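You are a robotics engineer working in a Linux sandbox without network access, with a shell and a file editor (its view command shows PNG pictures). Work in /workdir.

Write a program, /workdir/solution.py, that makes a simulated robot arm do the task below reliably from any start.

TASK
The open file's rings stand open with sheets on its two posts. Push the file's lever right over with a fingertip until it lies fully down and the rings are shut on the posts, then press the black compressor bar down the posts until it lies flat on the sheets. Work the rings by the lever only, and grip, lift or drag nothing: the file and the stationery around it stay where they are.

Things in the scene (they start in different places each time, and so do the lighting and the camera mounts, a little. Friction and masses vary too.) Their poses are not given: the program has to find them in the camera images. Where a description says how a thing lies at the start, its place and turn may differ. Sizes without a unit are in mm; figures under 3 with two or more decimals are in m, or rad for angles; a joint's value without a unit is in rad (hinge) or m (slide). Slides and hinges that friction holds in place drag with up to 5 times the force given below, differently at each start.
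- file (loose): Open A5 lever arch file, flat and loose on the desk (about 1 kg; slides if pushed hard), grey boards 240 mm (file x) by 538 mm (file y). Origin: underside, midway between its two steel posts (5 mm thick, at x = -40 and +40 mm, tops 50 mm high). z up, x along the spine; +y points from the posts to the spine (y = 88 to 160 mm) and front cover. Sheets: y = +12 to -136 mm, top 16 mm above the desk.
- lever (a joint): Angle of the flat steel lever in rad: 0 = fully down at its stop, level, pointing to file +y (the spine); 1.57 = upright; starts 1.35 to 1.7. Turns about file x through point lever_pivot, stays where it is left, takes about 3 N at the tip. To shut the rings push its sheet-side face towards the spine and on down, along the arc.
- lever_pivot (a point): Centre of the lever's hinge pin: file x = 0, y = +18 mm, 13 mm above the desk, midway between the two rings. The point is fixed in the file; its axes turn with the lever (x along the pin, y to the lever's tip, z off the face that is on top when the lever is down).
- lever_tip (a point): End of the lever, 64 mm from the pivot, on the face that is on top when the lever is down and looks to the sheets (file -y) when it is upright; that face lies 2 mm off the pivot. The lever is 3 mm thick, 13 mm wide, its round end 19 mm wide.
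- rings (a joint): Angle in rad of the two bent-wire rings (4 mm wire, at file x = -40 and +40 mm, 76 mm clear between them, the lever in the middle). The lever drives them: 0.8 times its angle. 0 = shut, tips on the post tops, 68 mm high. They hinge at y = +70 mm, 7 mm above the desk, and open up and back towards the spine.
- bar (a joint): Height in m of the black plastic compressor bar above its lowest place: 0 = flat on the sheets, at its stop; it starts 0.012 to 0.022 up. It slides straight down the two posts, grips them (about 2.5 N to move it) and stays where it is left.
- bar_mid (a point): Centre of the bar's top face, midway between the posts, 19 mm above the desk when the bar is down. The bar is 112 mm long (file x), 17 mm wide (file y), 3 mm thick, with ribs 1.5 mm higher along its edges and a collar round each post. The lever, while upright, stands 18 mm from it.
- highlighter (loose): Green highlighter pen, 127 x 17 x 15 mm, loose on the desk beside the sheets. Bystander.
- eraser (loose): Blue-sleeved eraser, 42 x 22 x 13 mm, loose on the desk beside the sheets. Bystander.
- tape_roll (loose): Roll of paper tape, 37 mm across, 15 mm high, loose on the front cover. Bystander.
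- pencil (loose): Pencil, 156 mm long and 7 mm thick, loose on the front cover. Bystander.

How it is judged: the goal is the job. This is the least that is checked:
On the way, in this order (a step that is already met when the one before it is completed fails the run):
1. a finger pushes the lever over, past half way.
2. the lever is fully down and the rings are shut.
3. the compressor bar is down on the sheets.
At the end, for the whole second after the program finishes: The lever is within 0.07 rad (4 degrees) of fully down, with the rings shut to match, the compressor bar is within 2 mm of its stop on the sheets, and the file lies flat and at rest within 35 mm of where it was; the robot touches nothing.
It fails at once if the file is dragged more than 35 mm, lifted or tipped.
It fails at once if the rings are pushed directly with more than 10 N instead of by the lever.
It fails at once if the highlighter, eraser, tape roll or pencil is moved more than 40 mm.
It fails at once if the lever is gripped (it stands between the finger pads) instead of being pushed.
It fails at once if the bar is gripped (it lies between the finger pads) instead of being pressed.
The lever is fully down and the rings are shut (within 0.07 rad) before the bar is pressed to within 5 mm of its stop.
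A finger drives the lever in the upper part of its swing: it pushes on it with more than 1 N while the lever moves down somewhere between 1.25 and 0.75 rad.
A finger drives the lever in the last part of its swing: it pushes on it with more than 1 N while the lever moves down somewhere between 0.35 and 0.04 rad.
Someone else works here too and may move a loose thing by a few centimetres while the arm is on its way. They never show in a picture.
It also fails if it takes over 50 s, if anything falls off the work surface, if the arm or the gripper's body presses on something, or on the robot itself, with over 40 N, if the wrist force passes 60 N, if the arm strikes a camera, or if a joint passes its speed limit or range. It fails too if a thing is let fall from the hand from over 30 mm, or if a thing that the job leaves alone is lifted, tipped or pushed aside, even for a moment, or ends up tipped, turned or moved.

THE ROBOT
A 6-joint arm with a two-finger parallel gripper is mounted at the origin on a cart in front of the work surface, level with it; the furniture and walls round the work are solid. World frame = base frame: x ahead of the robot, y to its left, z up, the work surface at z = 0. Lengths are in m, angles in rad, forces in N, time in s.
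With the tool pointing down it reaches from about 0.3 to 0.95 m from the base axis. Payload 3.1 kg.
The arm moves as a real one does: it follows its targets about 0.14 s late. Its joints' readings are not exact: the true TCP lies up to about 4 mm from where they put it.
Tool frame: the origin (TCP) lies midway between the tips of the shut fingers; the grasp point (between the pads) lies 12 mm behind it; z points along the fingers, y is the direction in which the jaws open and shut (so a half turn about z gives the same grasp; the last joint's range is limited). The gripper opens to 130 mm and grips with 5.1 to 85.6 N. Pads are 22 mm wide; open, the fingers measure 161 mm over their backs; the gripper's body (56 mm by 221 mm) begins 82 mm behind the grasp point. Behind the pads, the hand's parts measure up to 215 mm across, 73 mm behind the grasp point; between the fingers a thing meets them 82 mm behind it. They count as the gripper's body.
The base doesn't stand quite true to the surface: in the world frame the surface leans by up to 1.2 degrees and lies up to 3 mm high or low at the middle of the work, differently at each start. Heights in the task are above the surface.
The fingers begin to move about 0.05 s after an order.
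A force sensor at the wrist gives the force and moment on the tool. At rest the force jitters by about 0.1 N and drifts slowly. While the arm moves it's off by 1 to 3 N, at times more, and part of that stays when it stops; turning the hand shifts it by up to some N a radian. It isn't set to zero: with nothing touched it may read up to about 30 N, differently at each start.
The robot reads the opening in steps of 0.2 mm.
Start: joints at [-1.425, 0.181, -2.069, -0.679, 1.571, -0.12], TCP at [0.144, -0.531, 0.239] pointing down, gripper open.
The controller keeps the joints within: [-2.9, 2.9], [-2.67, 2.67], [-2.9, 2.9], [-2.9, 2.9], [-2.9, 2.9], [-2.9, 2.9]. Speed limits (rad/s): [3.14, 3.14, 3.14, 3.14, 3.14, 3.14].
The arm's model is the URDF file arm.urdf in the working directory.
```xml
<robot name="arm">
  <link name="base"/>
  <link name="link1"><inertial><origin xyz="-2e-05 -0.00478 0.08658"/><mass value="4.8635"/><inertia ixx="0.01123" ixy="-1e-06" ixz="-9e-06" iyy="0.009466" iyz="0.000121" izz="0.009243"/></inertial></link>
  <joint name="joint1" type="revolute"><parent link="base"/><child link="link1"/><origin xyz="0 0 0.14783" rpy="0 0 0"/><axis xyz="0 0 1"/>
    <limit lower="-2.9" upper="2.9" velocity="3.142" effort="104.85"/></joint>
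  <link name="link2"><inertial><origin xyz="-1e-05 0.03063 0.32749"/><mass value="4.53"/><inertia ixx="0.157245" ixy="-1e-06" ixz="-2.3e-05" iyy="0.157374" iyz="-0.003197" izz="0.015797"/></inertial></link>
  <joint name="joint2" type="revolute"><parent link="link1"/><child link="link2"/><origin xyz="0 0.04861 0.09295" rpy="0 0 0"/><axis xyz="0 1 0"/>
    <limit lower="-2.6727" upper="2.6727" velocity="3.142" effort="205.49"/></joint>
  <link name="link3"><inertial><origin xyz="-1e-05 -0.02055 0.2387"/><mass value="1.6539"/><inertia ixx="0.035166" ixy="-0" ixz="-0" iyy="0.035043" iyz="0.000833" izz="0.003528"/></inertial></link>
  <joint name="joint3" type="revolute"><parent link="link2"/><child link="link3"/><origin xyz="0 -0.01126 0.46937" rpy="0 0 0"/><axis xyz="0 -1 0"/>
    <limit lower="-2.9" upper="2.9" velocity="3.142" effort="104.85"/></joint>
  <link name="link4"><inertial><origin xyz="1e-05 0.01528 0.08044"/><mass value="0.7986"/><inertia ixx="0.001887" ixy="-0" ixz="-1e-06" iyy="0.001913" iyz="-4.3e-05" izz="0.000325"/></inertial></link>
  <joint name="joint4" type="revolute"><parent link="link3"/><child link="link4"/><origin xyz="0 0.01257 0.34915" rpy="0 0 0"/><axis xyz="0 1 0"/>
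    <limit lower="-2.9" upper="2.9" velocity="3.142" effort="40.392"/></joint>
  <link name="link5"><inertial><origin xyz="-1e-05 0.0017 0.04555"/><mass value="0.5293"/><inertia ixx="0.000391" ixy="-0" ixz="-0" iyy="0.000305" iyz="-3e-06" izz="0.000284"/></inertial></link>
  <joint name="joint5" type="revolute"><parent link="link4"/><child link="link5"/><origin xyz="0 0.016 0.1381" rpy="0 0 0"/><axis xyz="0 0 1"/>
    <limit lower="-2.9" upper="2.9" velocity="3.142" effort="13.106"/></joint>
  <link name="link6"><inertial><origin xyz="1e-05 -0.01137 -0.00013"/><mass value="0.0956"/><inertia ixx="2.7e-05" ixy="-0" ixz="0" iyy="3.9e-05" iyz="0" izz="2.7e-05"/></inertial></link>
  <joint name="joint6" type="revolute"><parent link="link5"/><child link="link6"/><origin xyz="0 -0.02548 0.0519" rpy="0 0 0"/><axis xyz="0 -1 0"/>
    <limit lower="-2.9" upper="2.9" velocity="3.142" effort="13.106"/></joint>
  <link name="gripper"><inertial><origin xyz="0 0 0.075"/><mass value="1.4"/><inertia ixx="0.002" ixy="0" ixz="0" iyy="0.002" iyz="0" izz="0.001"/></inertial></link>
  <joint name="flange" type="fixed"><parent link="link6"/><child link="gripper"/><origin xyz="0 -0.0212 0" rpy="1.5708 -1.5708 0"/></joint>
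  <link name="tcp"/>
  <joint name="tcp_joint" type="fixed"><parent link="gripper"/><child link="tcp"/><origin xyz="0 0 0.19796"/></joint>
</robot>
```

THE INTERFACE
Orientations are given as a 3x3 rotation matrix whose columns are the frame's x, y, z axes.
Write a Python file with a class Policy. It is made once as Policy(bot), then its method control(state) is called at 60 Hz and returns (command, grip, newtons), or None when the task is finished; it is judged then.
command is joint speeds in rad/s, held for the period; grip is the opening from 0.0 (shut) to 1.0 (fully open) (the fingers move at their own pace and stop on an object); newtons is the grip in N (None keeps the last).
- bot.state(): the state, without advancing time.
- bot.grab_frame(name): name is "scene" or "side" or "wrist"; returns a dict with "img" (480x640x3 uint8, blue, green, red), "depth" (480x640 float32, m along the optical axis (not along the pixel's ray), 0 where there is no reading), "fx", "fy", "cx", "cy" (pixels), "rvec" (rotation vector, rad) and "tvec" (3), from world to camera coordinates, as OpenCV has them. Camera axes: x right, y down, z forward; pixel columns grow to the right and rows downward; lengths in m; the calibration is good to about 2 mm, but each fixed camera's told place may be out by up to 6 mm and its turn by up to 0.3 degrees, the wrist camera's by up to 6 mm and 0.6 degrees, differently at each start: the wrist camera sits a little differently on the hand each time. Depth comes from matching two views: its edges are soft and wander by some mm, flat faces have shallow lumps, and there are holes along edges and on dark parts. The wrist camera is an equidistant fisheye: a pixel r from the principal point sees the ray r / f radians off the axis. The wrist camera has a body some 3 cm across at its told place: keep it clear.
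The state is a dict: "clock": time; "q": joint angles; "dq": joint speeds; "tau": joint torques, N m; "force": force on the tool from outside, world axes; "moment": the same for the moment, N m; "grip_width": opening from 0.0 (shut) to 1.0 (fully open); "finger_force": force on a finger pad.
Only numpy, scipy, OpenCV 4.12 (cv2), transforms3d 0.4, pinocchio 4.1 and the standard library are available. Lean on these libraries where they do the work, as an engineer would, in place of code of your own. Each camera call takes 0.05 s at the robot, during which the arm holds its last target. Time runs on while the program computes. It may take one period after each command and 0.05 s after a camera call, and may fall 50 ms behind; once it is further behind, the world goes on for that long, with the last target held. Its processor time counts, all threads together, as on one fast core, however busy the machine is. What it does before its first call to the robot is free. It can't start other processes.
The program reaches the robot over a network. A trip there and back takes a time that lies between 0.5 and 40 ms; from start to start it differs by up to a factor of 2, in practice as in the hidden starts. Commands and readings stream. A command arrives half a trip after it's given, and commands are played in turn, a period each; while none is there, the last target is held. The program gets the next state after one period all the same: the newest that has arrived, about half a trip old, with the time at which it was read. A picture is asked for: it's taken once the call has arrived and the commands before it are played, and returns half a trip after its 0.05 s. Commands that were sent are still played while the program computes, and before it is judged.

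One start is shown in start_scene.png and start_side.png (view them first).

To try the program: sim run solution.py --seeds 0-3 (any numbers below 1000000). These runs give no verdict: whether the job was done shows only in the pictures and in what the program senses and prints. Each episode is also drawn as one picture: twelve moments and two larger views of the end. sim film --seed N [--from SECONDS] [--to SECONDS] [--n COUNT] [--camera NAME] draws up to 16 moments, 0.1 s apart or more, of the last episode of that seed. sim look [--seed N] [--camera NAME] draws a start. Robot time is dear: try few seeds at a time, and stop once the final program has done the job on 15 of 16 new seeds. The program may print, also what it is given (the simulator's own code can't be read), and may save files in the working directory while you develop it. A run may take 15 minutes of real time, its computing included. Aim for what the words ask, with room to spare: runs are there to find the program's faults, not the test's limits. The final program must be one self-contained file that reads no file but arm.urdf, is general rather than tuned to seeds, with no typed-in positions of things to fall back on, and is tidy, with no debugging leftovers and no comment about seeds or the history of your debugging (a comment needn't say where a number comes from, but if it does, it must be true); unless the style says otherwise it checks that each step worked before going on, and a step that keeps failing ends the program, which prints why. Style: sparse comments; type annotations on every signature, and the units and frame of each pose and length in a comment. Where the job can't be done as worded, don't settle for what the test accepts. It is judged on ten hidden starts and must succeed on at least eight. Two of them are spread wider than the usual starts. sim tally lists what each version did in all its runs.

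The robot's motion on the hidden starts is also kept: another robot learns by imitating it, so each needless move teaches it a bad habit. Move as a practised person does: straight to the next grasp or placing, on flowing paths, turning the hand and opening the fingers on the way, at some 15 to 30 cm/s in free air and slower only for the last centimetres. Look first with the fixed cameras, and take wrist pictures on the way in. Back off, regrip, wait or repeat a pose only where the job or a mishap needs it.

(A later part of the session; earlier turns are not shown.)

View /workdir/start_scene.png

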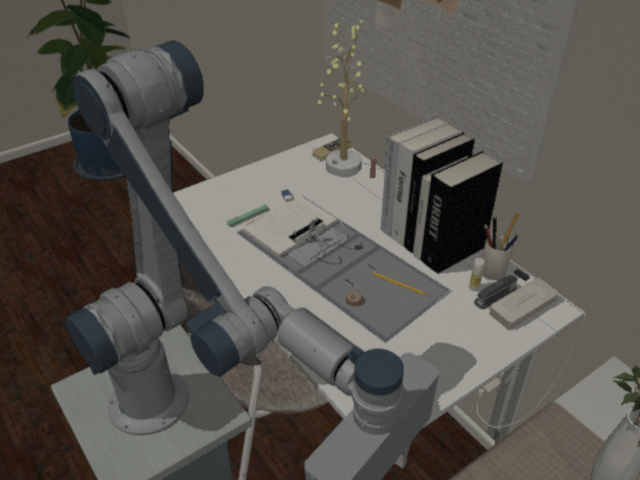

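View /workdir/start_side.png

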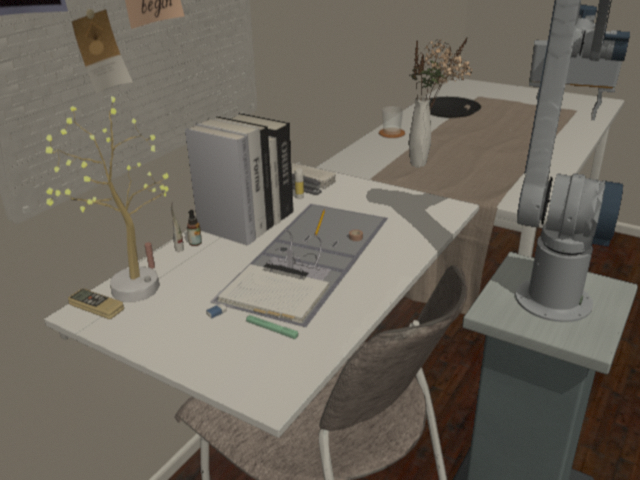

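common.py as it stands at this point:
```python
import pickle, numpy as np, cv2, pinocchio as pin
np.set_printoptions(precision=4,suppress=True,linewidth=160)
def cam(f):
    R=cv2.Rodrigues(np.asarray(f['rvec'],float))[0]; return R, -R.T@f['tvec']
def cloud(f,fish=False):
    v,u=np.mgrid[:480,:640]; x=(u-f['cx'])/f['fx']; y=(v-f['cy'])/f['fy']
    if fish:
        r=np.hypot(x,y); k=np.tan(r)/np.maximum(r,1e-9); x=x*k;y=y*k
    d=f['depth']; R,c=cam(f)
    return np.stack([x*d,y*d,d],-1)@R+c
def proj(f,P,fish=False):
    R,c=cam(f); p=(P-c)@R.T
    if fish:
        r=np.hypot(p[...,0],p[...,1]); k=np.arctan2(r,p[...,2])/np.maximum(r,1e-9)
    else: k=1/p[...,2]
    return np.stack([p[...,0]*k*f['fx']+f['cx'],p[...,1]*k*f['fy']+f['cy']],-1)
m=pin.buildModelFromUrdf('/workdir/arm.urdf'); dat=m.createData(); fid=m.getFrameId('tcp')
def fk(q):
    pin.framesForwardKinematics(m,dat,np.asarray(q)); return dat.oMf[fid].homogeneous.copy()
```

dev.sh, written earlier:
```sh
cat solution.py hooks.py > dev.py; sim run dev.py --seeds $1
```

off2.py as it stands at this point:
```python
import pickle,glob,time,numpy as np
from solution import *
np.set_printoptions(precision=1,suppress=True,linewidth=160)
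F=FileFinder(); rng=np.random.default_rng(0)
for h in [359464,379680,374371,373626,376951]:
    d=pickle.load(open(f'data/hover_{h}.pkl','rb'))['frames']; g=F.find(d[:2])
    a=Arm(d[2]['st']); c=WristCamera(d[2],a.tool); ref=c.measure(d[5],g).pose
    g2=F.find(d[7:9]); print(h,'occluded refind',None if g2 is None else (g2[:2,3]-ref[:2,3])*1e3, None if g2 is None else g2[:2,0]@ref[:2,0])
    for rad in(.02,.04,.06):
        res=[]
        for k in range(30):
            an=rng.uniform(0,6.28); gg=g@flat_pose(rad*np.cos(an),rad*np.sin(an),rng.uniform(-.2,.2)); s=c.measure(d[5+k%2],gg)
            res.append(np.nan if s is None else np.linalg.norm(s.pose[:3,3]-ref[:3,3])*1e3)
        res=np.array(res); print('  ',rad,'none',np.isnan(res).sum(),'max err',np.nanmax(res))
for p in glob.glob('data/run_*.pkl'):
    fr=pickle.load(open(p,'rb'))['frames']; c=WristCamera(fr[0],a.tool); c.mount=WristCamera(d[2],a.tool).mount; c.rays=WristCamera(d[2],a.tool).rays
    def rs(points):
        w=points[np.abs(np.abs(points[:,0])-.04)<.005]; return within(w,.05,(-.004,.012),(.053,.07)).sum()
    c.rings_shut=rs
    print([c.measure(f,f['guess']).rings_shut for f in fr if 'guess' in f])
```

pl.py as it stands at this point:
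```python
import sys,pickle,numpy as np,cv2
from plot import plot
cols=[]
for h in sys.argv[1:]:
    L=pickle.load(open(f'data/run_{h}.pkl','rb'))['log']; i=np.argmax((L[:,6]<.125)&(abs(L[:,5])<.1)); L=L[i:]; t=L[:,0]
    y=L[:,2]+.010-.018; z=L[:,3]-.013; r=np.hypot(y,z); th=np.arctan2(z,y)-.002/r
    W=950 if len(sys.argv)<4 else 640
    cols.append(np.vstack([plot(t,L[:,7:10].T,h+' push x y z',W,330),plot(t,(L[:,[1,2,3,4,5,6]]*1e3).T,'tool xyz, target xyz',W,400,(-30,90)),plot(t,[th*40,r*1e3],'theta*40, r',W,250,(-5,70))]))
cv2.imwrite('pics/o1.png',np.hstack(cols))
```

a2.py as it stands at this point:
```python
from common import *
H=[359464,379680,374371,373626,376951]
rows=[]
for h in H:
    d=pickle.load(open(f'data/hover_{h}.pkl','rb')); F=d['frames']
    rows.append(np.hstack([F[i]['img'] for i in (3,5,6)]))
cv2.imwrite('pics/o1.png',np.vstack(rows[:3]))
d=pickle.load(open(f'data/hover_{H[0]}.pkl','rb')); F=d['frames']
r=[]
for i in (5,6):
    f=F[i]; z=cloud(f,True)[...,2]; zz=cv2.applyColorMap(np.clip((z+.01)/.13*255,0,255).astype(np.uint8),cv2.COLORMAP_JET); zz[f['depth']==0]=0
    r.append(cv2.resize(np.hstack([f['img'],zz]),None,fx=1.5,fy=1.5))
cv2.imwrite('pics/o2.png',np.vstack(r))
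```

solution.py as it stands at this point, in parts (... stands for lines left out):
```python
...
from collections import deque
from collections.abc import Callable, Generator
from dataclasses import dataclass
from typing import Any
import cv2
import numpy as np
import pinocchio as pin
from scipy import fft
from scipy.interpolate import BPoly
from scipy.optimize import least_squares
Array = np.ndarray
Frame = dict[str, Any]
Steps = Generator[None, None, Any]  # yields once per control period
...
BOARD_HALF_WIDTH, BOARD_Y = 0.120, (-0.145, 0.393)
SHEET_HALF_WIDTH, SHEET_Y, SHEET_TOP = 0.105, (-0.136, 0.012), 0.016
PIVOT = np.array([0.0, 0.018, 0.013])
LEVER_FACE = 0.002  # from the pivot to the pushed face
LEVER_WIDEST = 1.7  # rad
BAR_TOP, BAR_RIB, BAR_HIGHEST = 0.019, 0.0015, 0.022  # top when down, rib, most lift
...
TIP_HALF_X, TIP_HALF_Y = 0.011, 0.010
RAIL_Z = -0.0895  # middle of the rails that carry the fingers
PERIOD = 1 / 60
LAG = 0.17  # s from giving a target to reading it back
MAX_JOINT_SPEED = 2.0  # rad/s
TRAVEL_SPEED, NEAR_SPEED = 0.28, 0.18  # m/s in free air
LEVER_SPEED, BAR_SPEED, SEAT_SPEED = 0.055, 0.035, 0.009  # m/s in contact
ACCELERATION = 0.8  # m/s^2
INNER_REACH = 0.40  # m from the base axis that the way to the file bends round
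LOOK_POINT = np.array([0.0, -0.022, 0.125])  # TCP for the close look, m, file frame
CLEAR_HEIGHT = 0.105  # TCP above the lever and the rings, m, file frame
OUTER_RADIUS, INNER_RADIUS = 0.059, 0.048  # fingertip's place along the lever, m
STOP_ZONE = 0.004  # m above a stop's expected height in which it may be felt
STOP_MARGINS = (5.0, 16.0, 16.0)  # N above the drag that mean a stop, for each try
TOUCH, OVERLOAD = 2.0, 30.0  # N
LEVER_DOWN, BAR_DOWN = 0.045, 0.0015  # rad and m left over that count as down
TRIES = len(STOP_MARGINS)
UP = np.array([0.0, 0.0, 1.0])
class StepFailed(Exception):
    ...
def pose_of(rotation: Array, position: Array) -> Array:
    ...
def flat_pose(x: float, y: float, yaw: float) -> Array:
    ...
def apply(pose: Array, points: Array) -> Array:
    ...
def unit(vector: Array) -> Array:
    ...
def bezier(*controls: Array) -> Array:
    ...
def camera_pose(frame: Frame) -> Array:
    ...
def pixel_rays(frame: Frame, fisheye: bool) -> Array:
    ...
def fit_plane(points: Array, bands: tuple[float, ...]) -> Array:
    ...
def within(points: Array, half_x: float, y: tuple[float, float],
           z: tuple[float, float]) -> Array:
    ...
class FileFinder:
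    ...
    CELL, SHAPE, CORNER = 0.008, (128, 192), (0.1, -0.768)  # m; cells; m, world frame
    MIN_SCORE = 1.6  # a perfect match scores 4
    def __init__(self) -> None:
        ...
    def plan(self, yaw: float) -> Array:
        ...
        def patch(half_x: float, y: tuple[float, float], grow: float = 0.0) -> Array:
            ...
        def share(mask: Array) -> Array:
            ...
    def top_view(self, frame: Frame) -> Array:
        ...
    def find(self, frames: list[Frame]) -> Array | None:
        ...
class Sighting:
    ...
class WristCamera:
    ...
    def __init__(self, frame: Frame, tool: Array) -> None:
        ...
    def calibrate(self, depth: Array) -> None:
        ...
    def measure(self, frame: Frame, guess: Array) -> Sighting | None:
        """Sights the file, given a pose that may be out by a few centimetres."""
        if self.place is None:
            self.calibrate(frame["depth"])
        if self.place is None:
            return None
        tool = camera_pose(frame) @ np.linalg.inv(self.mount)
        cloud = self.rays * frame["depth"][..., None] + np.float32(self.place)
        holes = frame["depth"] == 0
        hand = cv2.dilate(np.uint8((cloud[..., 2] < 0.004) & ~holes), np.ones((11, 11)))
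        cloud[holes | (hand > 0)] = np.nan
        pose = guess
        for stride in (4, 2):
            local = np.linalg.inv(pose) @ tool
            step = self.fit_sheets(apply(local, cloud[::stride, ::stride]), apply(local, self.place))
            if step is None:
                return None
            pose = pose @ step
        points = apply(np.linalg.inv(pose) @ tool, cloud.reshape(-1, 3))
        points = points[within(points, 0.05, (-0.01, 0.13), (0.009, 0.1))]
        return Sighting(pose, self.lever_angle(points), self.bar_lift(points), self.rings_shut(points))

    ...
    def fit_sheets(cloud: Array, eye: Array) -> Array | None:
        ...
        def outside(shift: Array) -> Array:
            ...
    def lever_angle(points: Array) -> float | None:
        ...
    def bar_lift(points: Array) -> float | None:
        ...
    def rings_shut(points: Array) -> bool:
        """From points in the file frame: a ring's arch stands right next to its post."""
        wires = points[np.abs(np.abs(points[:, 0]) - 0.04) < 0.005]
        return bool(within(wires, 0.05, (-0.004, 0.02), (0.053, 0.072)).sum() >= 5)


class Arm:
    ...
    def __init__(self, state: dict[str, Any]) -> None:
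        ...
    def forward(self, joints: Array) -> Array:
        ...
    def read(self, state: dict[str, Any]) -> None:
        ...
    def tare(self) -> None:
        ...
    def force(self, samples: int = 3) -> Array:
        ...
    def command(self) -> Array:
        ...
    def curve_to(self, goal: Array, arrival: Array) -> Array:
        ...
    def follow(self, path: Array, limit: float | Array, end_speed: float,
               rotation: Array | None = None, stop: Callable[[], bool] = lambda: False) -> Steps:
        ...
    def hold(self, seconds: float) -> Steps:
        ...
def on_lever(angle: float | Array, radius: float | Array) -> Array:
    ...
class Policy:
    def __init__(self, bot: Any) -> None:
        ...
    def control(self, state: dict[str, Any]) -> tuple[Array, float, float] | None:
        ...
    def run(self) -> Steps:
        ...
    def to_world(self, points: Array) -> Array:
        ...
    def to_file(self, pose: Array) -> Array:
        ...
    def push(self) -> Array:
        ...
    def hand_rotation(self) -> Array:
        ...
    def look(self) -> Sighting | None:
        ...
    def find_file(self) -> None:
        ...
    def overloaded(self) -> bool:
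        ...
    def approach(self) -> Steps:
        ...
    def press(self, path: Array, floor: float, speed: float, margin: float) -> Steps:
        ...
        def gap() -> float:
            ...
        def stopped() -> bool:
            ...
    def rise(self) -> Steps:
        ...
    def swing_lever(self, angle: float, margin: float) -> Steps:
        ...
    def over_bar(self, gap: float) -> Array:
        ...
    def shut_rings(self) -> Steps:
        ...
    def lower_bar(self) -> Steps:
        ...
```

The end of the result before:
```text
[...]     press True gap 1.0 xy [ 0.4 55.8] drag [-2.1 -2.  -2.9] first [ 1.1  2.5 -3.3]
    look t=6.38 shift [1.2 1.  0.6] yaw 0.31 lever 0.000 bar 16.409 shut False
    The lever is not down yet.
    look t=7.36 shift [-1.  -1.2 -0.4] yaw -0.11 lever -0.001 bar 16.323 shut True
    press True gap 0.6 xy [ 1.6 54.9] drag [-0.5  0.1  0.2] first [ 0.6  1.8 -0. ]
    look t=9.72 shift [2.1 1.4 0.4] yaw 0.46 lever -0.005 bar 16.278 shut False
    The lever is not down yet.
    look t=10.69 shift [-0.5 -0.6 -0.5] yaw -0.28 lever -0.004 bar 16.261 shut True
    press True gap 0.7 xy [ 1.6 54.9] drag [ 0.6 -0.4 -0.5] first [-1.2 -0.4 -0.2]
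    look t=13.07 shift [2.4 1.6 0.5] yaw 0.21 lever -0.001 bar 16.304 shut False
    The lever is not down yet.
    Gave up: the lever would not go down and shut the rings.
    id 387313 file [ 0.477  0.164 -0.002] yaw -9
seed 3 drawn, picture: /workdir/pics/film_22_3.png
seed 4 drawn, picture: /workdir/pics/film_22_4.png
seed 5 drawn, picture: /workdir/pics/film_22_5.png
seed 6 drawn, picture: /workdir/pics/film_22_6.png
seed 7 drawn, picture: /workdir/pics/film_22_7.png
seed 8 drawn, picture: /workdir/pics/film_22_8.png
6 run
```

```bash
cd /workdir; python3 - <<'E'
s=open('solution.py').read()
s=s.replace("""        hand = cv2.dilate(np.uint8((cloud[..., 2] < 0.004) & ~holes), np.ones((11, 11)))
        cloud[holes | (hand > 0)] = np.nan
""","""        fingers = within(cloud, 0.02, (-0.03, 0.03), (RAIL_Z, 0.004))
        hand = np.uint8((fingers | (cloud[..., 2] < RAIL_Z + 0.03)) & ~holes)
        cloud[holes | (cv2.dilate(hand, np.ones((11, 11))) > 0)] = np.nan
""")
open('solution.py','w').write(s)
E
cat > off3.py <<'E'
import pickle,glob,time,numpy as np
from solution import *
from common import fk
np.set_printoptions(precision=1,suppress=True,linewidth=160)
ims=[]
for p in sorted(glob.glob('data/run_*.pkl')):
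    D=pickle.load(open(p,'rb')); fr=D['frames']; c=WristCamera(fr[0],fk(D['log'][0,16:22])); out=[]; keep=[]
    def rs(points):
        w=points[np.abs(np.abs(points[:,0])-.04)<.005]; keep.append(w); return int(within(w,.05,(-.004,.02),(.053,.072)).sum())
    c.rings_shut=rs
    def la(points):
        _, y, z = (points[np.abs(points[:, 0]) < 0.005] - PIVOT).T; r=np.hypot(y,z)
        return '%.3f/%d'%(WristCamera.lever_angle(points) or 0,((r>.053)&(r<.066)&(np.arctan2(z,y)<1.9)).sum())
    c.lever_angle=la
    c.bar_lift=lambda P:'%.1f/%d'%((WristCamera.bar_lift(P) or 0)*1e3,within(P, 0.03, (-0.004, 0.004), (SHEET_TOP, 0.048)).sum())
    for f in fr:
        if 'guess' in f: s=c.measure(f,f['guess']); out.append((s.rings_shut,s.lever,s.bar))
    print(p[9:15],out[:3],(c.place-c.mount[:3,3])*1e3)
    ims.append([f for f in fr if 'guess' in f][1]['img'][:380])
cv2.imwrite('pics/o1.png',np.vstack([np.hstack(ims[:3]),np.hstack(ims[3:6])]))
E
python3 off3.py
```

View /workdir/pics/o1.png

```text
367944 [(0, '1.624/78', '18.9/614'), (237, '-0.006/217', '18.8/573'), (68, '-0.002/140', '18.8/548')] [-0.2 -1.7  4.8]
370000 [(0, '1.335/121', '16.3/555'), (215, '-0.004/231', '16.2/518'), (69, '-0.008/123', '16.3/515')] [-4.8 -1.9 -3.2]
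373608 [(0, '1.425/101', '21.3/488'), (217, '-0.005/227', '21.1/468'), (93, '-0.011/142', '21.1/503')] [0.1 0.9 1.6]
373626 [(0, '1.368/96', '16.6/650'), (198, '-0.006/231', '16.4/518'), (138, '-0.008/130', '16.6/769')] [-0.8 -0.8  3.1]
376951 [(0, '1.548/67', '16.0/724'), (203, '-0.005/235', '16.1/563'), (120, '-0.004/141', '16.1/842')] [-2.2 -0.3 -4.5]
387313 [(0, '1.601/43', '16.4/640'), (230, '0.000/238', '16.4/497'), (149, '-0.001/159', '16.3/810')] [1.  1.3 1.9]
```

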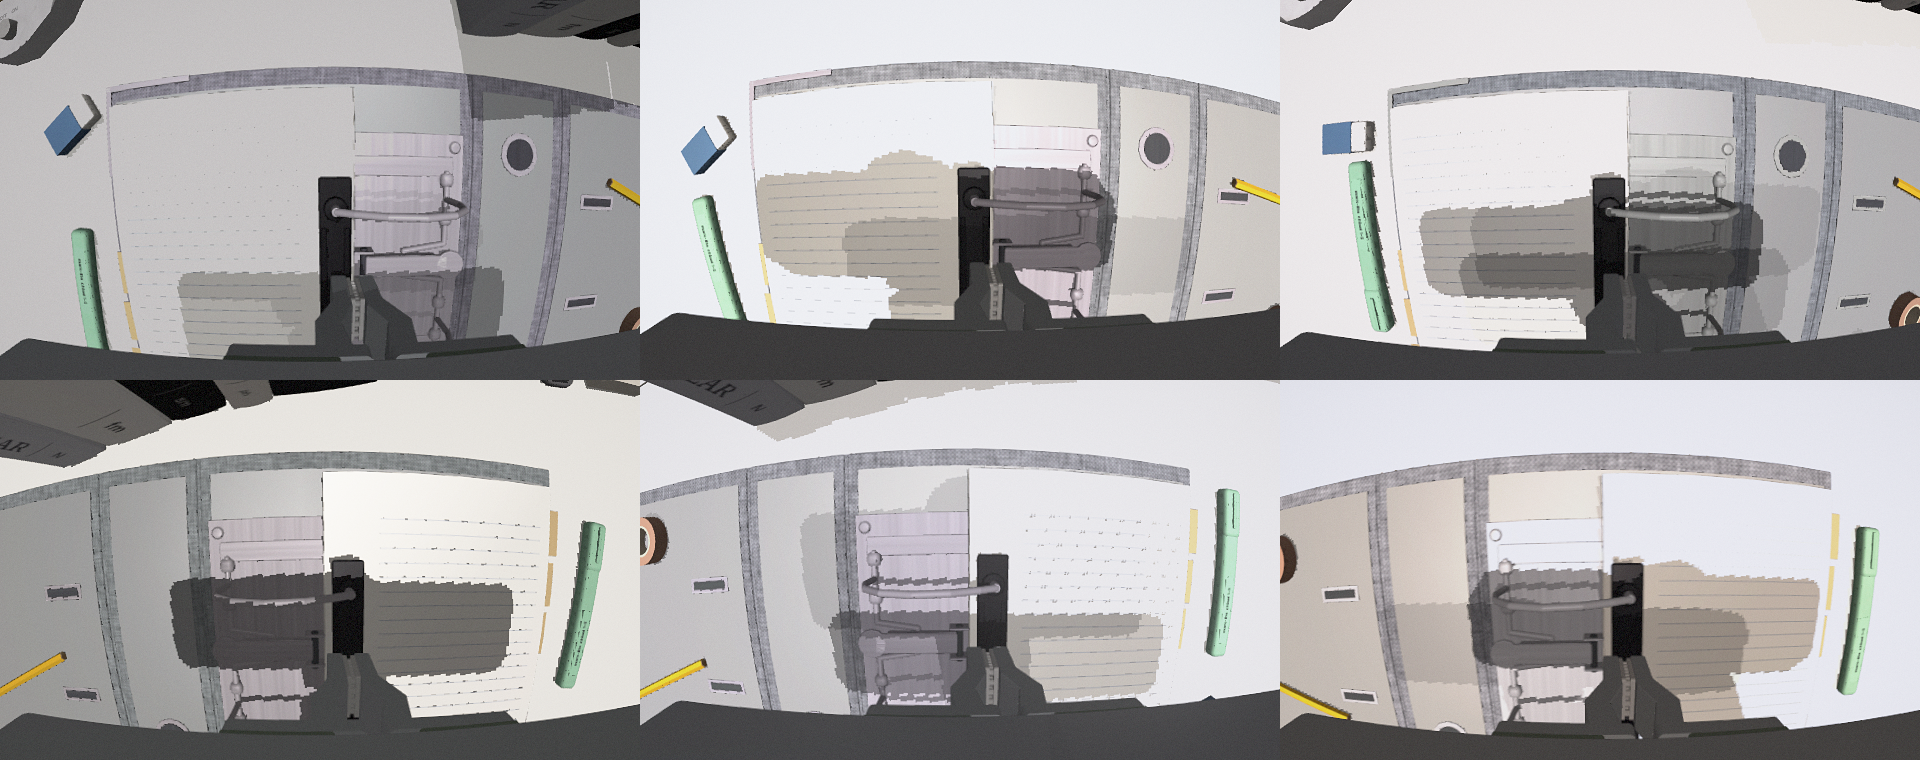

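```bash
cd /workdir; sed -i 's/(0.053, 0.072)).sum() >= 5/(0.053, 0.072)).sum() >= 15/' solution.py; rm data/run_*; sh dev.sh 3-8 | grep -v drawn
cat > moved.py <<'E'
import pickle,glob,sys,numpy as np,cv2
from common import proj
from solution import apply
ims=[]
for p in sorted(glob.glob('data/run_*.pkl')):
    D=pickle.load(open(p,'rb')); fr=D['frames']; F=[f for f in fr if 'guess' in f][-1]['guess']
    Y,X=np.meshgrid(np.arange(-.24,.44,.0015),np.arange(-.17,.17,.0015)); P=apply(F,np.dstack([X,Y,0*X+.003]))
    S=[f for f in fr if f['name']=='side']; uv=np.float32(proj(S[0],P))
    a,b=[cv2.remap(f['img'],uv,None,cv2.INTER_CUBIC) for f in(S[0],S[-1])]
    g=lambda im:(lambda l:cv2.GaussianBlur(l,None,1.2)-cv2.GaussianBlur(l,None,5))(np.log(np.float32(im).mean(2)+5))
    M=np.eye(2,3,dtype=np.float32); mask=np.uint8((abs(X)<.135)&(Y>.14)&(Y<.41))
    try:
        cc,M=cv2.findTransformECC(g(a),g(b),M,cv2.MOTION_TRANSLATION,(3,100,1e-5),mask,1); print(p[9:-4],'cover shift mm',np.round(M[:,2]*1.5,2),'cc %.2f'%cc)
    except cv2.error: print(p,'no match')
    d=np.clip(128+3*(b.astype(int)-a),0,255).astype(np.uint8); cv2.putText(d,p[9:-4],(2,12),0,.45,(0,0,255)); ims.append(np.hstack([b,d]))
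while len(ims)%2: ims.append(ims[0]*0)
cv2.imwrite('pics/o2.png',np.vstack([np.hstack(ims[i:i+2]) for i in range(0,len(ims),2)]))
E
python3 moved.py; python3 pl.py 370000 376951 387313
```

View /workdir/pics/o1.png

View /workdir/pics/o2.png

```text
seed 3: ran (10.16 s)
  peaks (forces smoothed over 0.04 s; joint_speed as a share of its limit): {'wrist_N': 19.27, 'joint_speed': 0.19}
  printed:
    look t=2.92 shift [ 1.1 -4.9 -4.4] yaw -0.57 lever 1.368 bar 16.614 shut False
    press True gap -0.8 xy [ 0.8 55.9] drag [-0.8 -1.3 -3.6] first [-0.9  1.2 -6. ]
    look t=6.08 shift [1.5 0.2 0.2] yaw 0.22 lever -0.006 bar 16.420 shut True
    press True gap -1.9 xy [ 1.9 -0.7] drag [  5.1  -0.9 -10.7] first [ 0.1 -1.2 -1.4]
    look t=8.47 shift [ 0.6  0.4 -0.1] yaw 0.39 lever -0.001 bar 0.270 shut True
    Done: the lever is down, the rings are shut and the bar lies on the sheets.
    id 373626 file [ 0.583 -0.021 -0.004] yaw -9
seed 4: ran (10.08 s)
  peaks (forces smoothed over 0.04 s; joint_speed as a share of its limit): {'wrist_N': 15.41, 'joint_speed': 0.2}
  printed:
    look t=3.03 shift [-6.7 -4.2  1.7] yaw -0.77 lever 1.548 bar 16.001 shut False
    press True gap -1.1 xy [ 0.5 56.2] drag [-0.3 -0.8 -3.1] first [ 1.3  3.2 -3.7]
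    look t=6.25 shift [1.6 0.3 0.1] yaw -0.09 lever -0.005 bar 16.087 shut True
    press True gap -2.2 xy [ 0.3 -1.4] drag [ 4.2  1.1 -5.2] first [ 1.6  1.2 -0.2]
    look t=8.37 shift [0.4 0.1 0. ] yaw -0.08 lever -0.008 bar 0.166 shut True
    Done: the lever is down, the rings are shut and the bar lies on the sheets.
    id 376951 file [0.567 0.021 0.002] yaw -10
seed 5: ran (10.44 s)
  peaks (forces smoothed over 0.04 s; joint_speed as a share of its limit): {'wrist_N': 17.66, 'joint_speed': 0.25}
  printed:
    look t=3.64 shift [ 4.   3.6 -0.9] yaw 0.00 lever 1.335 bar 16.338 shut False
    press True gap -0.5 xy [-1.7 56.4] drag [ 3.5 -0.5 -2.9] first [ 0.5  2.2 -4.9]
    look t=6.62 shift [-0.9  0.1  0.5] yaw 0.45 lever -0.004 bar 16.239 shut True
    press True gap -2.0 xy [-1.9 -0. ] drag [-1.6 -1.  -2.3] first [-0.7 -0.7 -0.1]
    look t=8.71 shift [ 0.8 -0.2 -0.3] yaw -0.38 lever -0.006 bar 0.380 shut True
    Done: the lever is down, the rings are shut and the bar lies on the sheets.
    id 370000 file [ 0.488  0.228 -0.001] yaw -174
seed 6: ran (11.29 s)
  peaks (forces smoothed over 0.04 s; joint_speed as a share of its limit): {'wrist_N': 19.55, 'joint_speed': 0.23}
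  printed:
    look t=3.92 shift [ 7.   3.8 -1. ] yaw 0.89 lever 1.624 bar 18.854 shut False
    press True gap 0.4 xy [-1.8 57.4] drag [ 3.  -0.6 -3.4] first [ 0.2  0.8 -4.3]
    look t=7.12 shift [-1.3  1.   0.4] yaw 0.85 lever -0.006 bar 18.769 shut True
    press True gap -1.1 xy [-4.  -0.6] drag [ -5.5  -4.4 -10.3] first [-0.3 -1.3 -1.3]
    look t=9.57 shift [-2.2 -1.6 -0.2] yaw -0.95 lever -0.004 bar 0.328 shut True
    Done: the lever is down, the rings are shut and the bar lies on the sheets.
    id 367944 file [ 0.608  0.254 -0.001] yaw 172
seed 7: ran (11.33 s)
  peaks (forces smoothed over 0.04 s; joint_speed as a share of its limit): {'wrist_N': 17.82, 'joint_speed': 0.23}
  printed:
    look t=3.90 shift [6.  7.1 1.1] yaw 0.57 lever 1.425 bar 21.279 shut False
    press True gap -0.0 xy [-2.6 56.5] drag [ 1.3  0.1 -3.8] first [-0.6  1.8 -6.1]
    look t=7.08 shift [-1.1 -0.4  0.3] yaw 0.20 lever -0.005 bar 21.067 shut True
    press True gap -1.0 xy [-5.  -1.1] drag [-5.  -2.9 -8.3] first [-0.5 -0.4 -2. ]
    look t=9.62 shift [-2.9 -1.1 -0.2] yaw -0.55 lever -0.005 bar 0.259 shut True
    Done: the lever is down, the rings are shut and the bar lies on the sheets.
    id 373608 file [0.577 0.267 0.001] yaw 171
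seed 8: ran (10.16 s)
  peaks (forces smoothed over 0.04 s; joint_speed as a share of its limit): {'wrist_N': 19.95, 'joint_speed': 0.25}
  printed:
    look t=3.28 shift [-10.8  -6.8  -2.6] yaw -0.90 lever 1.601 bar 16.414 shut False
    press True gap 1.0 xy [ 0.4 55.8] drag [-2.1 -2.  -2.9] first [ 1.1  2.5 -3.3]
    look t=6.38 shift [1.2 1.  0.6] yaw 0.30 lever 0.000 bar 16.403 shut True
    press True gap -1.1 xy [ 0.6 -1.3] drag [ 3.9  1.4 -7.1] first [ 0.6 -0.1  0.4]
    look t=8.47 shift [-0.5 -0.6 -0.3] yaw 0.23 lever -0.003 bar 0.421 shut True
    Done: the lever is down, the rings are shut and the bar lies on the sheets.
    id 387313 file [ 0.473  0.163 -0.002] yaw -9
6 run
367944 cover shift mm [-1.34 -1.15] cc 0.93
370000 cover shift mm [-0.34 -0.06] cc 0.72
373608 cover shift mm [-1.81 -1.44] cc 0.88
373626 cover shift mm [0.05 0.78] cc 0.96
376951 cover shift mm [0.29 0.32] cc 0.98
387313 cover shift mm [0.17 0.24] cc 0.99
```

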